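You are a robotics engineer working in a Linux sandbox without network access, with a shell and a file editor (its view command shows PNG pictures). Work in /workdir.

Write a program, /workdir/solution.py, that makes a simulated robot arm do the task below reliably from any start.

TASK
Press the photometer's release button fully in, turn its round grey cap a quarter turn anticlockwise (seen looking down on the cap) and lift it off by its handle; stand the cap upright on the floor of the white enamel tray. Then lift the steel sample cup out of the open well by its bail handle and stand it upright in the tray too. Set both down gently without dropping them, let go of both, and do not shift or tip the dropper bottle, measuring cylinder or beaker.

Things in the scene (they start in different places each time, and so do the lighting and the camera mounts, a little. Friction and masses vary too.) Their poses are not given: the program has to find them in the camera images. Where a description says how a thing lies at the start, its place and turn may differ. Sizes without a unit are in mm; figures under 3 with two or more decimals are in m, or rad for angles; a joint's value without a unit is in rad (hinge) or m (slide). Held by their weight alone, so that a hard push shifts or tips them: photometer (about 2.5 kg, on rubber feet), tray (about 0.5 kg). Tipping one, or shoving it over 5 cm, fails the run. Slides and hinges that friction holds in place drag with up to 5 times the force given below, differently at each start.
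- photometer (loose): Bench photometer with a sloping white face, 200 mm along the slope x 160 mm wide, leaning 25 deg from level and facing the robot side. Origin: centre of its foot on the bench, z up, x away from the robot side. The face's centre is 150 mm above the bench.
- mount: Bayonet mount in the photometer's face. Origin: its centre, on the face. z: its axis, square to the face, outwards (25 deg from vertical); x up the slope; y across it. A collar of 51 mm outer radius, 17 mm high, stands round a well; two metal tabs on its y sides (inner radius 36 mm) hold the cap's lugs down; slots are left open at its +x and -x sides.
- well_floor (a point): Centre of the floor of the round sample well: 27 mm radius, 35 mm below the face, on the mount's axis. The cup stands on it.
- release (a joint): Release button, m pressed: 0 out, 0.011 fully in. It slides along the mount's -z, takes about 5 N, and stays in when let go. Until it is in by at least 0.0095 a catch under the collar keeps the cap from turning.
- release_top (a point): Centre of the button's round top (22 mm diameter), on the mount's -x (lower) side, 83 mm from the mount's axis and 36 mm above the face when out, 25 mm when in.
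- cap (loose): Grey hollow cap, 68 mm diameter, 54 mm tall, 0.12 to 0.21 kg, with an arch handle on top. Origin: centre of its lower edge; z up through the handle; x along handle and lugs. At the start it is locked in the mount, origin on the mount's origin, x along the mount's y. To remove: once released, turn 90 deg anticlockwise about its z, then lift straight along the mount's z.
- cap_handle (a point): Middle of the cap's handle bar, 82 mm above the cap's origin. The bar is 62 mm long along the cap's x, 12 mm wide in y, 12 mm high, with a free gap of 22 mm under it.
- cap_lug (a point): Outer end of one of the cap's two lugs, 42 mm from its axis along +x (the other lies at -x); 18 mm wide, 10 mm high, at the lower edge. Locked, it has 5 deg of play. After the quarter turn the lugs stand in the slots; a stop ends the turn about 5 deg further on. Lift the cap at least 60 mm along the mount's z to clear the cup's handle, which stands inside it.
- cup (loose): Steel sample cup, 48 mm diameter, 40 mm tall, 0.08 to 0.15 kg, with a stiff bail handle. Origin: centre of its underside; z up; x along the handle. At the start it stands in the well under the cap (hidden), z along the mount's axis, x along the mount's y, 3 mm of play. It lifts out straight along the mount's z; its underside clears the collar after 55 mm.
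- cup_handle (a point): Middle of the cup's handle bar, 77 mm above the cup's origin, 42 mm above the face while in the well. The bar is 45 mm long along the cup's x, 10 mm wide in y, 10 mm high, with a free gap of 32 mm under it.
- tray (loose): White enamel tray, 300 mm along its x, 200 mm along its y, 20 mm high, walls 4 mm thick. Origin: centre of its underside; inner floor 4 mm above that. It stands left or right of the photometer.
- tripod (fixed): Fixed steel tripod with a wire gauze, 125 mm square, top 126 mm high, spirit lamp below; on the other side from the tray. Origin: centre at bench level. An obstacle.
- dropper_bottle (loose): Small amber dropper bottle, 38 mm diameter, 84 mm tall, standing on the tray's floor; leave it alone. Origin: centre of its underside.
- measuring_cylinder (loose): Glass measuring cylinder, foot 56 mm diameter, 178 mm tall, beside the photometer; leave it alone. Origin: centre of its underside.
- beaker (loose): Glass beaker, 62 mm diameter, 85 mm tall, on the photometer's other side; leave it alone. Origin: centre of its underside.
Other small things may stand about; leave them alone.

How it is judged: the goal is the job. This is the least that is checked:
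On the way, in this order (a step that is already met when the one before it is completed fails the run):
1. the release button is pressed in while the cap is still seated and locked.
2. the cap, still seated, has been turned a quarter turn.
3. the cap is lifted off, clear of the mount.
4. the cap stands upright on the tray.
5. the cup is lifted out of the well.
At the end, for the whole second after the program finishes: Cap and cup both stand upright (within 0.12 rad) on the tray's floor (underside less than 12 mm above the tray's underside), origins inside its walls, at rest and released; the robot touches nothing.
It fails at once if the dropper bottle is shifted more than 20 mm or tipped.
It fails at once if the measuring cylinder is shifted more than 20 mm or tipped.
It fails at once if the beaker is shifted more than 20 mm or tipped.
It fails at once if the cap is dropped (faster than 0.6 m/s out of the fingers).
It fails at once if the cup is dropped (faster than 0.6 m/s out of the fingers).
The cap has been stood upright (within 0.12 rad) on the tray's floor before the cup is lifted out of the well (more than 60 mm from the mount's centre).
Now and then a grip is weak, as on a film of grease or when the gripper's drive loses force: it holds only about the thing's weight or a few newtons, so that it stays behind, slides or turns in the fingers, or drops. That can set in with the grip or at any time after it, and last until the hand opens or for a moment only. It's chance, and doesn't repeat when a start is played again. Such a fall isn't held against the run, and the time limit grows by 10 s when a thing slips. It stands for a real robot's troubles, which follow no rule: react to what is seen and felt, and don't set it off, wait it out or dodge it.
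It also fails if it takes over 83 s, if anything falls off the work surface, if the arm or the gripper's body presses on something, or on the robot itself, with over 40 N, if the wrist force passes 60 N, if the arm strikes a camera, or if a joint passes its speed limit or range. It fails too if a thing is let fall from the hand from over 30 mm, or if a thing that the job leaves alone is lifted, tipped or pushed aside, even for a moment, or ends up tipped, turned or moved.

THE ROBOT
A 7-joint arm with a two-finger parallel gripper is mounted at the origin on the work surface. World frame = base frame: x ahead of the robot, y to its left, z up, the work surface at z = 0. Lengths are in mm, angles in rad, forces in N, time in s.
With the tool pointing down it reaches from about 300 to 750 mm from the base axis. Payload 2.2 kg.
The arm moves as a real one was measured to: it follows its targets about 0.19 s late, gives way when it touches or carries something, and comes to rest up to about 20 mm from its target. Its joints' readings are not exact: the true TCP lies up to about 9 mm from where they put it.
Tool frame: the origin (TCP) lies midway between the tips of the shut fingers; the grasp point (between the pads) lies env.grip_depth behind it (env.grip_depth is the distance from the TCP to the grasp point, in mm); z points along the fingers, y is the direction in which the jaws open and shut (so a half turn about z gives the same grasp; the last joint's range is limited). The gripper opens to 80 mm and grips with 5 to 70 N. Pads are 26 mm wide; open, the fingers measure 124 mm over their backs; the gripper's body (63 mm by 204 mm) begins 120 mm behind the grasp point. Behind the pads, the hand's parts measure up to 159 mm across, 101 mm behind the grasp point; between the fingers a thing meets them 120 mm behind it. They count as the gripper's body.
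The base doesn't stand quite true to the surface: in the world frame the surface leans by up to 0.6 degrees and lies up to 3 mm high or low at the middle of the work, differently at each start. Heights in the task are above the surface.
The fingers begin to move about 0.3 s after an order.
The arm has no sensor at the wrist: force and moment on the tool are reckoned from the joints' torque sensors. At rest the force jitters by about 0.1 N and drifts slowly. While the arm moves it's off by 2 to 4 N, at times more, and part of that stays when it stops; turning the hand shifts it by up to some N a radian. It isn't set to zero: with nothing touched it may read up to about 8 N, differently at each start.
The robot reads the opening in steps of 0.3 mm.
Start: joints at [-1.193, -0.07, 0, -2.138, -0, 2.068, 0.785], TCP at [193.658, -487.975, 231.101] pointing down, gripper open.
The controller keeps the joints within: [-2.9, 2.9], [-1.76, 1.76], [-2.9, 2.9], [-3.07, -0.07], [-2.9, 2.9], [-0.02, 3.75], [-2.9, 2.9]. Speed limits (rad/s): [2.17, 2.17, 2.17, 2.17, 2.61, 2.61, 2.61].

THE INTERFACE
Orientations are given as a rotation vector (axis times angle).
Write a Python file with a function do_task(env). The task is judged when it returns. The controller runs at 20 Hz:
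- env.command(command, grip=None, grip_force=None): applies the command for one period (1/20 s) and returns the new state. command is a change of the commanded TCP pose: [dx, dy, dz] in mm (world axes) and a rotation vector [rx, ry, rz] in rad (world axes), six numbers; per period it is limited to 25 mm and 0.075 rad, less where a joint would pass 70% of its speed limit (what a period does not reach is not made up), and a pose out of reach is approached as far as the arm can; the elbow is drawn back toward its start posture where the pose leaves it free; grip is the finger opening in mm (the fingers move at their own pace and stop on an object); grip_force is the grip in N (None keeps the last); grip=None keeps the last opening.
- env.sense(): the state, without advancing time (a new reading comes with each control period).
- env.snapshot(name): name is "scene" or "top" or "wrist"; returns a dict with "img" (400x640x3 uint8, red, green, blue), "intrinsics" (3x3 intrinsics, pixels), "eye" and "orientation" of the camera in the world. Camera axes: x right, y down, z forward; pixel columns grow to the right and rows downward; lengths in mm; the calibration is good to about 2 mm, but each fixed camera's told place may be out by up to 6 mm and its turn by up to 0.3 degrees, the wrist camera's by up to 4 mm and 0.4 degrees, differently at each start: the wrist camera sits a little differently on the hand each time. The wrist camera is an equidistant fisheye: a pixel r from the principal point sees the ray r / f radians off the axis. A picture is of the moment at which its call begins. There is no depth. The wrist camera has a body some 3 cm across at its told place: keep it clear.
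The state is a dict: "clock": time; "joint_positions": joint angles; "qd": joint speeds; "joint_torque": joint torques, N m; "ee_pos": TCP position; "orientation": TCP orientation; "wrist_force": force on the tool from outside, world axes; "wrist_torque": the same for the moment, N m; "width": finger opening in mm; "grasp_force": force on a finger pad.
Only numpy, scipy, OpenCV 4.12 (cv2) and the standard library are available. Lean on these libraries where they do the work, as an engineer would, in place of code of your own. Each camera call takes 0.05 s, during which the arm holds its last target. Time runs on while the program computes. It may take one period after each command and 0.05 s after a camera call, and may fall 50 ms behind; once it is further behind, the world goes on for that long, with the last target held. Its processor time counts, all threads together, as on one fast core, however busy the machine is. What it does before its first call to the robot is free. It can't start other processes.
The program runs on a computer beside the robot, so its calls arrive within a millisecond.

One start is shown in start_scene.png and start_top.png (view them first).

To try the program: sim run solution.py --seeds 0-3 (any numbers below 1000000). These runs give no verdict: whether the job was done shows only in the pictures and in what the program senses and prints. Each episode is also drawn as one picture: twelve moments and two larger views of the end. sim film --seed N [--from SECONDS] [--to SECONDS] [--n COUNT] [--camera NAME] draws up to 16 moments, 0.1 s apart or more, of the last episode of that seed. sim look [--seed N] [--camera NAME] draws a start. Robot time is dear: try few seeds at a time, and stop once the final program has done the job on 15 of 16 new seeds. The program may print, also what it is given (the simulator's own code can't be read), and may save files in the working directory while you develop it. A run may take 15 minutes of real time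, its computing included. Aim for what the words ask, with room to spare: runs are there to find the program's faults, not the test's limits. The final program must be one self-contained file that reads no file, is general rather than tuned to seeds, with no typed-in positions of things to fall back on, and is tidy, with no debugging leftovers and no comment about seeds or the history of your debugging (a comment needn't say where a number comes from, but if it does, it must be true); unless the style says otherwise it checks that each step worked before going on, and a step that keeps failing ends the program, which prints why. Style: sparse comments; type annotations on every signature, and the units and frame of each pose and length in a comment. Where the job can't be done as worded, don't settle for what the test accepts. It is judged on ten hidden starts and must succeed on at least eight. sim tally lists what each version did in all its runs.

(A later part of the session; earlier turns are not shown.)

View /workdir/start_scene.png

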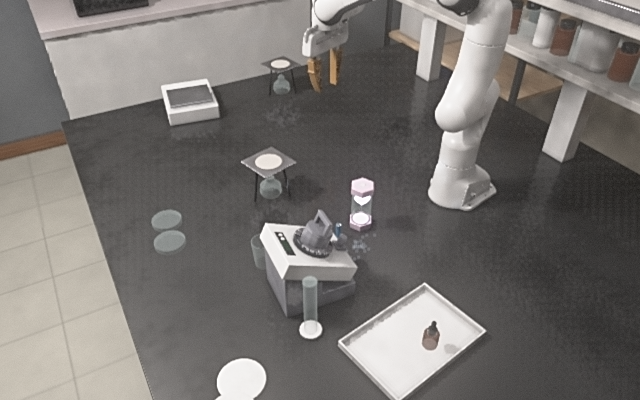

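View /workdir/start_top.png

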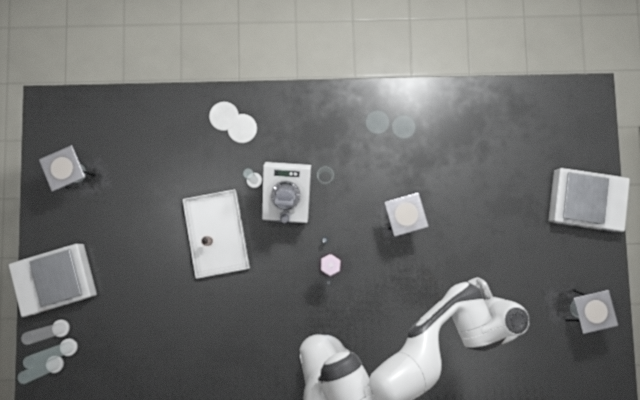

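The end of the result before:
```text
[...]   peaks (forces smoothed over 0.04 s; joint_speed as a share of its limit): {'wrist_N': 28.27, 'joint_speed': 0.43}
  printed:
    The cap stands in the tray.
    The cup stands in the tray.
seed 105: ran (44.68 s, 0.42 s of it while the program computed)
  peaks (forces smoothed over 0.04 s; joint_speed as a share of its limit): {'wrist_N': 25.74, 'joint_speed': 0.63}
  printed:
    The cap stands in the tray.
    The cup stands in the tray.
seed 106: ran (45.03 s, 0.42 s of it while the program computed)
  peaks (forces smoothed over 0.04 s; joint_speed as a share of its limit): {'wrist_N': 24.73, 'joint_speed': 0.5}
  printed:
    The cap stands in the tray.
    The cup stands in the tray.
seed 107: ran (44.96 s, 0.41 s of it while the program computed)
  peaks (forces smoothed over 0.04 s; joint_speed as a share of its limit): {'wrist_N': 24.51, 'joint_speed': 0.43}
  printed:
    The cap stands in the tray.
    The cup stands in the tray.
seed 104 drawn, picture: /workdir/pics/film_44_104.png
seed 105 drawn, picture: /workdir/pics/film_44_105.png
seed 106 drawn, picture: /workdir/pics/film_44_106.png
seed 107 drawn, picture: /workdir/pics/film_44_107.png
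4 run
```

```bash
cd /workdir; cat > ends.py <<'E'
import sys,glob,cv2,numpy as np,os
I=[cv2.putText(cv2.resize(cv2.imread(max(glob.glob(f'pics/film_*_{s}.png'),key=os.path.getmtime))[675:],(1000,375),interpolation=cv2.INTER_AREA),str(s),(5,40),0,1,(0,255,0),2) for s in range(int(sys.argv[1]),int(sys.argv[1])+8)]
cv2.imwrite('a.png',np.vstack([np.hstack(I[k:k+2]) for k in range(0,8,2)]))
E
python3 ends.py 100
```

View /workdir/a.png

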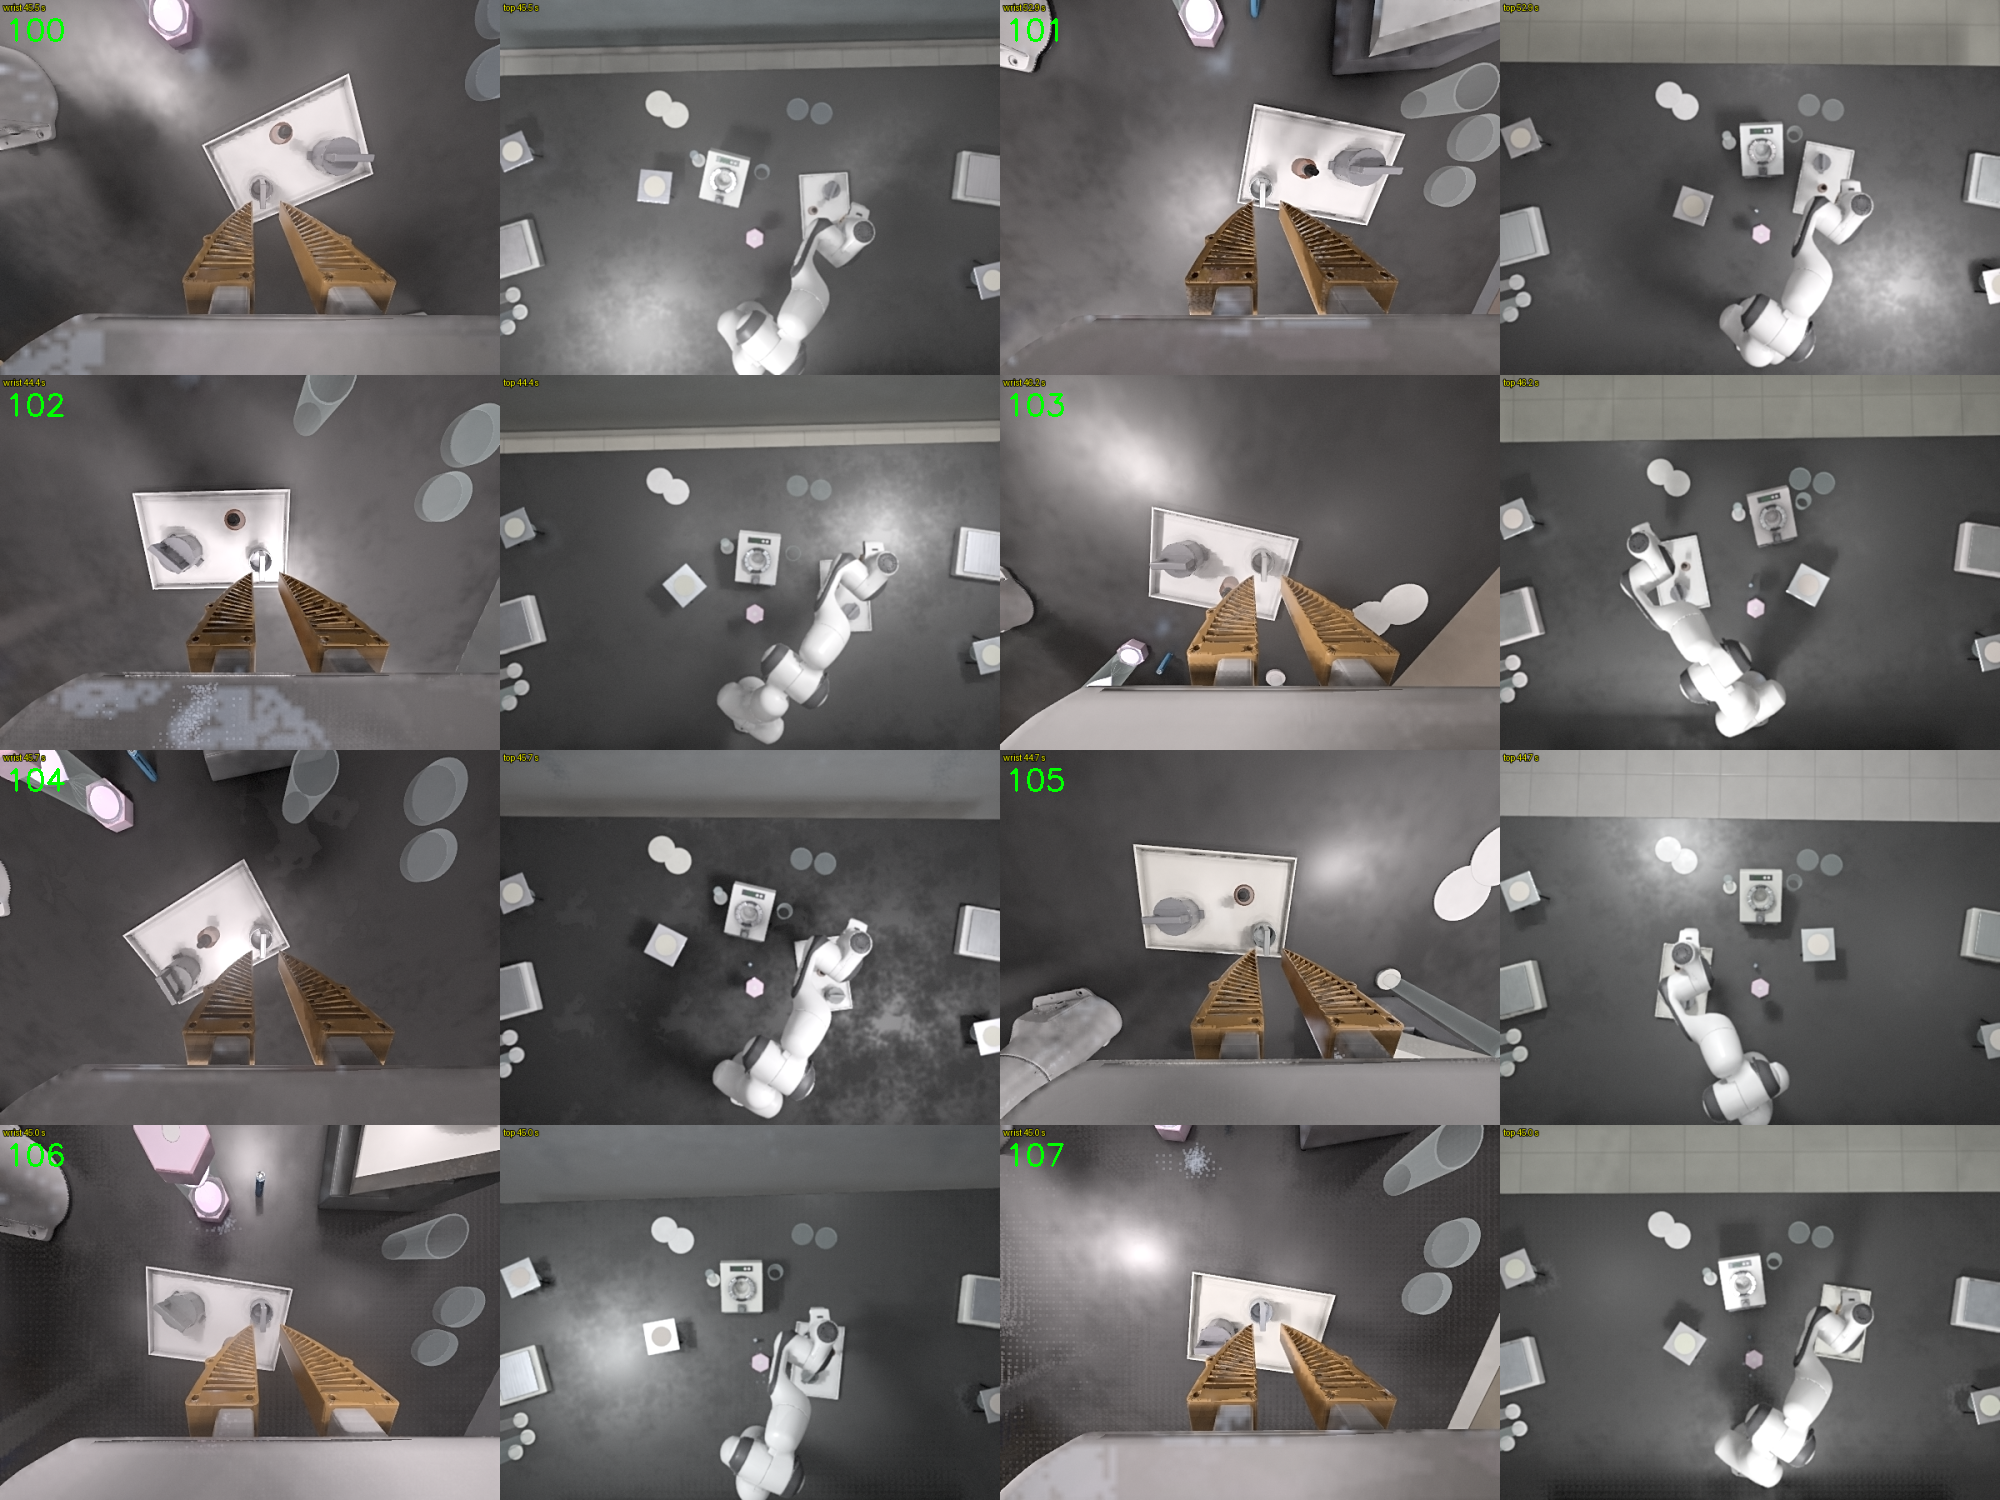

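```bash
cd /workdir; sim run solution.py --seeds 108-111 | grep -v drawn; sim run solution.py --seeds 112-115 | grep -v drawn; python3 ends.py 108; python3 - <<'E'
import glob,cv2,numpy as np
o=[]
for s in range(100,116):
    f=cv2.imread(glob.glob(f'pics/film_*_{s}.png')[0])
    p=np.hstack([f[50:225,60:260],f[500:675,960:1160]])
    o.append(cv2.putText(cv2.resize(p,(640,280),interpolation=cv2.INTER_CUBIC),str(s),(5,25),0,.8,(0,255,0),2))
o+=[o[0]*0]*2
cv2.imwrite('b.png',np.vstack([np.hstack(o[k:k+3]) for k in range(0,18,3)]))
E
```

View /workdir/a.png

View /workdir/b.png

```text
seed 108: ran (53.11 s, 0.36 s of it while the program computed)
  peaks (forces smoothed over 0.04 s; joint_speed as a share of its limit): {'wrist_N': 18.93, 'joint_speed': 0.55}
  printed:
    The cap stands in the tray.
    The cup: it slipped out of the fingers.
    The cup stands in the tray.
seed 109: ran (45.3 s, 0.45 s of it while the program computed)
  peaks (forces smoothed over 0.04 s; joint_speed as a share of its limit): {'wrist_N': 24.72, 'joint_speed': 0.58}
  printed:
    The cap stands in the tray.
    The cup stands in the tray.
seed 110: ran (44.48 s, 0.42 s of it while the program computed)
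  peaks (forces smoothed over 0.04 s; joint_speed as a share of its limit): {'wrist_N': 20.49, 'joint_speed': 0.43}
  printed:
    The cap stands in the tray.
    The cup stands in the tray.
seed 111: ran (44.93 s, 0.38 s of it while the program computed)
  peaks (forces smoothed over 0.04 s; joint_speed as a share of its limit): {'wrist_N': 26.6, 'joint_speed': 0.63}
  printed:
    The cap stands in the tray.
    The cup stands in the tray.
4 run
seed 112: ran (44.11 s, 0.46 s of it while the program computed)
  peaks (forces smoothed over 0.04 s; joint_speed as a share of its limit): {'wrist_N': 21.52, 'joint_speed': 0.65}
  printed:
    The cap stands in the tray.
    The cup stands in the tray.
seed 113: ran (44.11 s, 0.41 s of it while the program computed)
  peaks (forces smoothed over 0.04 s; joint_speed as a share of its limit): {'wrist_N': 20.58, 'joint_speed': 0.57}
  printed:
    The cap stands in the tray.
    The cup stands in the tray.
seed 114: ran (45.23 s, 0.48 s of it while the program computed)
  peaks (forces smoothed over 0.04 s; joint_speed as a share of its limit): {'wrist_N': 28.18, 'joint_speed': 0.46}
  printed:
    The cap stands in the tray.
    The cup stands in the tray.
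seed 115: ran (43.18 s, 0.42 s of it while the program computed)
  peaks (forces smoothed over 0.04 s; joint_speed as a share of its limit): {'wrist_N': 25.61, 'joint_speed': 0.55}
  printed:
    The cap stands in the tray.
    The cup stands in the tray.
4 run
```

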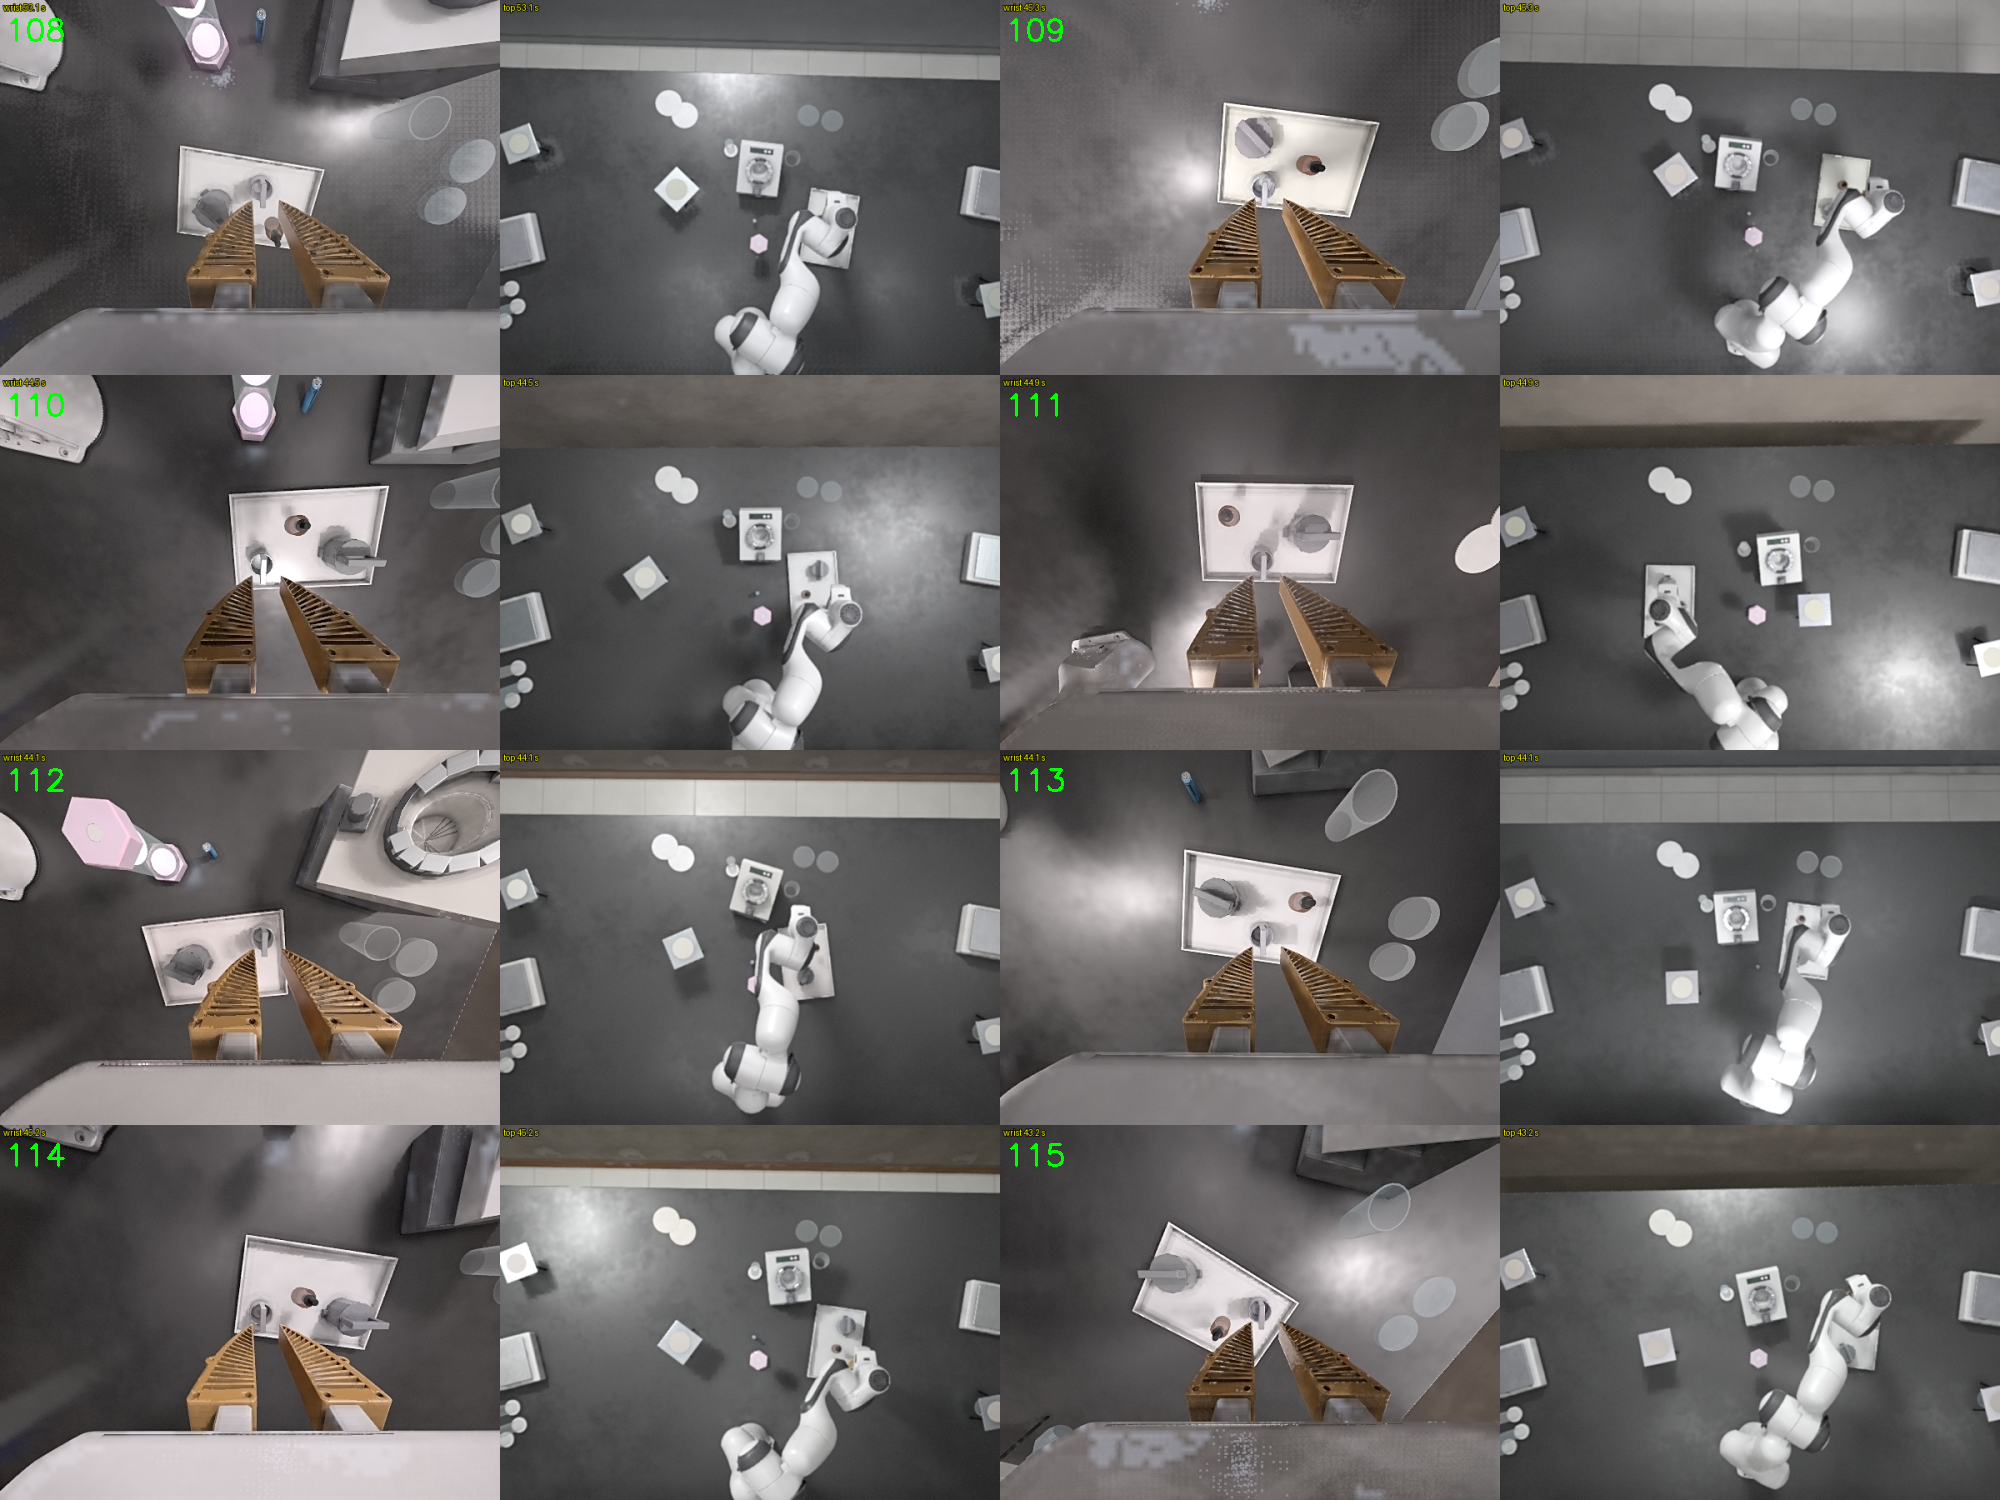

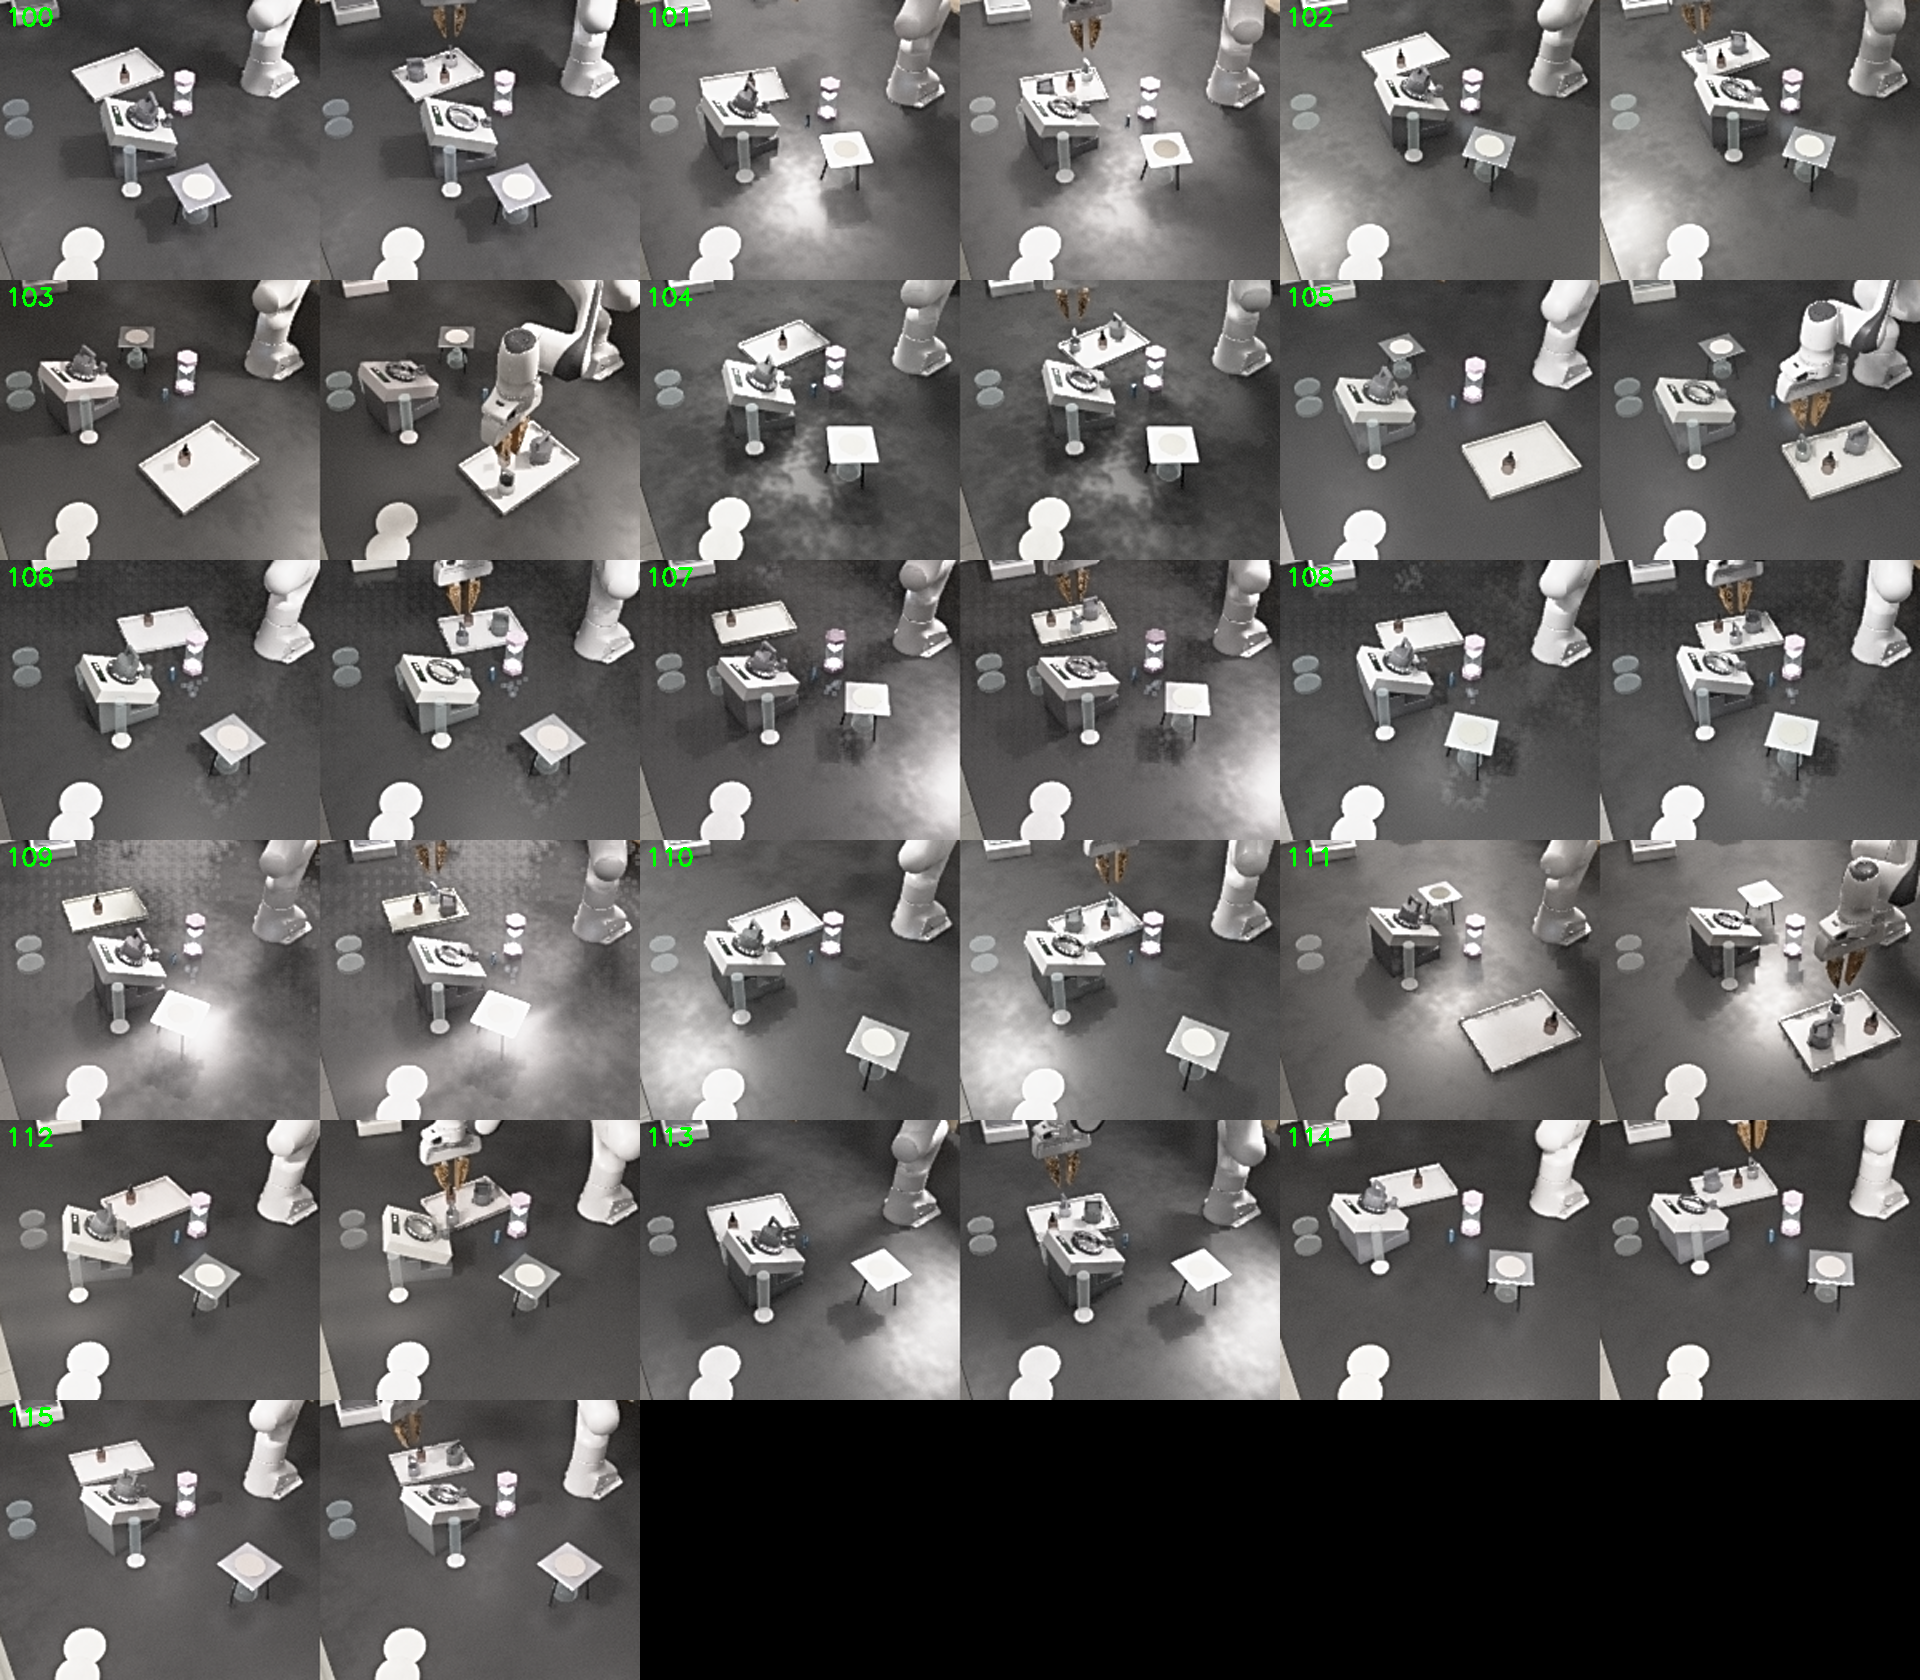

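```bash
cd /workdir; f=$(sim film --seed 108 --from 33 --to 38 --n 12 --camera wrist | awk '{print $NF}'); cp $f a.png; sim tally; grep -nE "DBG|seed|open\(|pickle" solution.py; python3 - <<'E'
import ast
t=ast.parse(open('solution.py').read())
print('unannotated',[n.name for n in ast.walk(t) if isinstance(n,ast.FunctionDef) and (n.returns is None or any(a.annotation is None and a.arg!='self' for a in n.args.args))])
used={n.id for n in ast.walk(t) if isinstance(n,ast.Name) and isinstance(n.ctx,ast.Load)}|{n.attr for n in ast.walk(t) if isinstance(n,ast.Attribute)}
print('unused',[n.name for n in ast.walk(t) if isinstance(n,(ast.FunctionDef,ast.alias)) and n.name not in used and not getattr(n,'asname',0)])
E
mkdir -p dev; mv base.py kin.py p0.py p1.py t?.py vis.py rest.py obj.py main.py dev.py harness.py fault.py topple.py show.py ends.py data b.png dev/
```

View /workdir/a.png

```text
version 1, p0.py: 12 runs, on seeds 0-11; peak wrist force 0 N, highest fall 0 mm, largest shift of a thing to be left alone 0 mm
version 2, p1.py: 2 runs, on seeds 2-3; peak wrist force 2 N, highest fall 0 mm, largest shift of a thing to be left alone 0 mm
version 3, dev.py: 2 runs, on seeds 2-3; peak wrist force 37 N, highest fall 0 mm, largest shift of a thing to be left alone 0 mm
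version 4, dev.py: 4 runs, on seeds 4-7; peak wrist force 31 N, highest fall 0 mm, largest shift of a thing to be left alone 0 mm
version 5, dev.py: 4 runs, on seeds 0-1,8-9; peak wrist force 28 N, highest fall 86 mm, largest shift of a thing to be left alone 0 mm
version 6, dev.py: 4 runs, on seeds 1,8,10-11; peak wrist force 30 N, highest fall 188 mm, largest shift of a thing to be left alone 19 mm
version 7, dev.py: 2 runs, on seeds 3,7; peak wrist force 26 N, highest fall 0 mm, largest shift of a thing to be left alone 0 mm
version 8, dev.py: 3 runs, on seeds 3,6-7; peak wrist force 31 N, highest fall 0 mm, largest shift of a thing to be left alone 0 mm
version 9, dev.py: 3 runs, on seeds 3,6-7; peak wrist force 31 N, highest fall 1 mm, largest shift of a thing to be left alone 0 mm
version 10, solution.py as it stands: 16 runs, on seeds 100-115; peak wrist force 28 N, highest fall 0 mm, largest shift of a thing to be left alone 0 mm
unannotated []
unused ['do_task', '__init__', '__init__', '__init__', '__init__']
```

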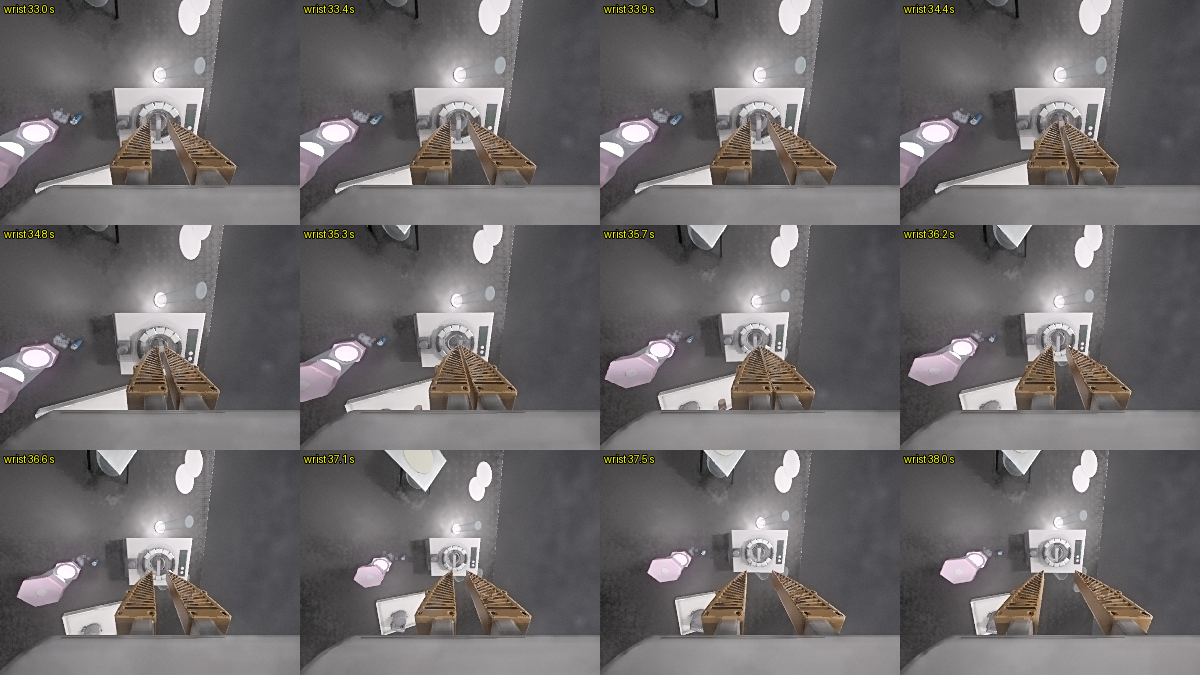

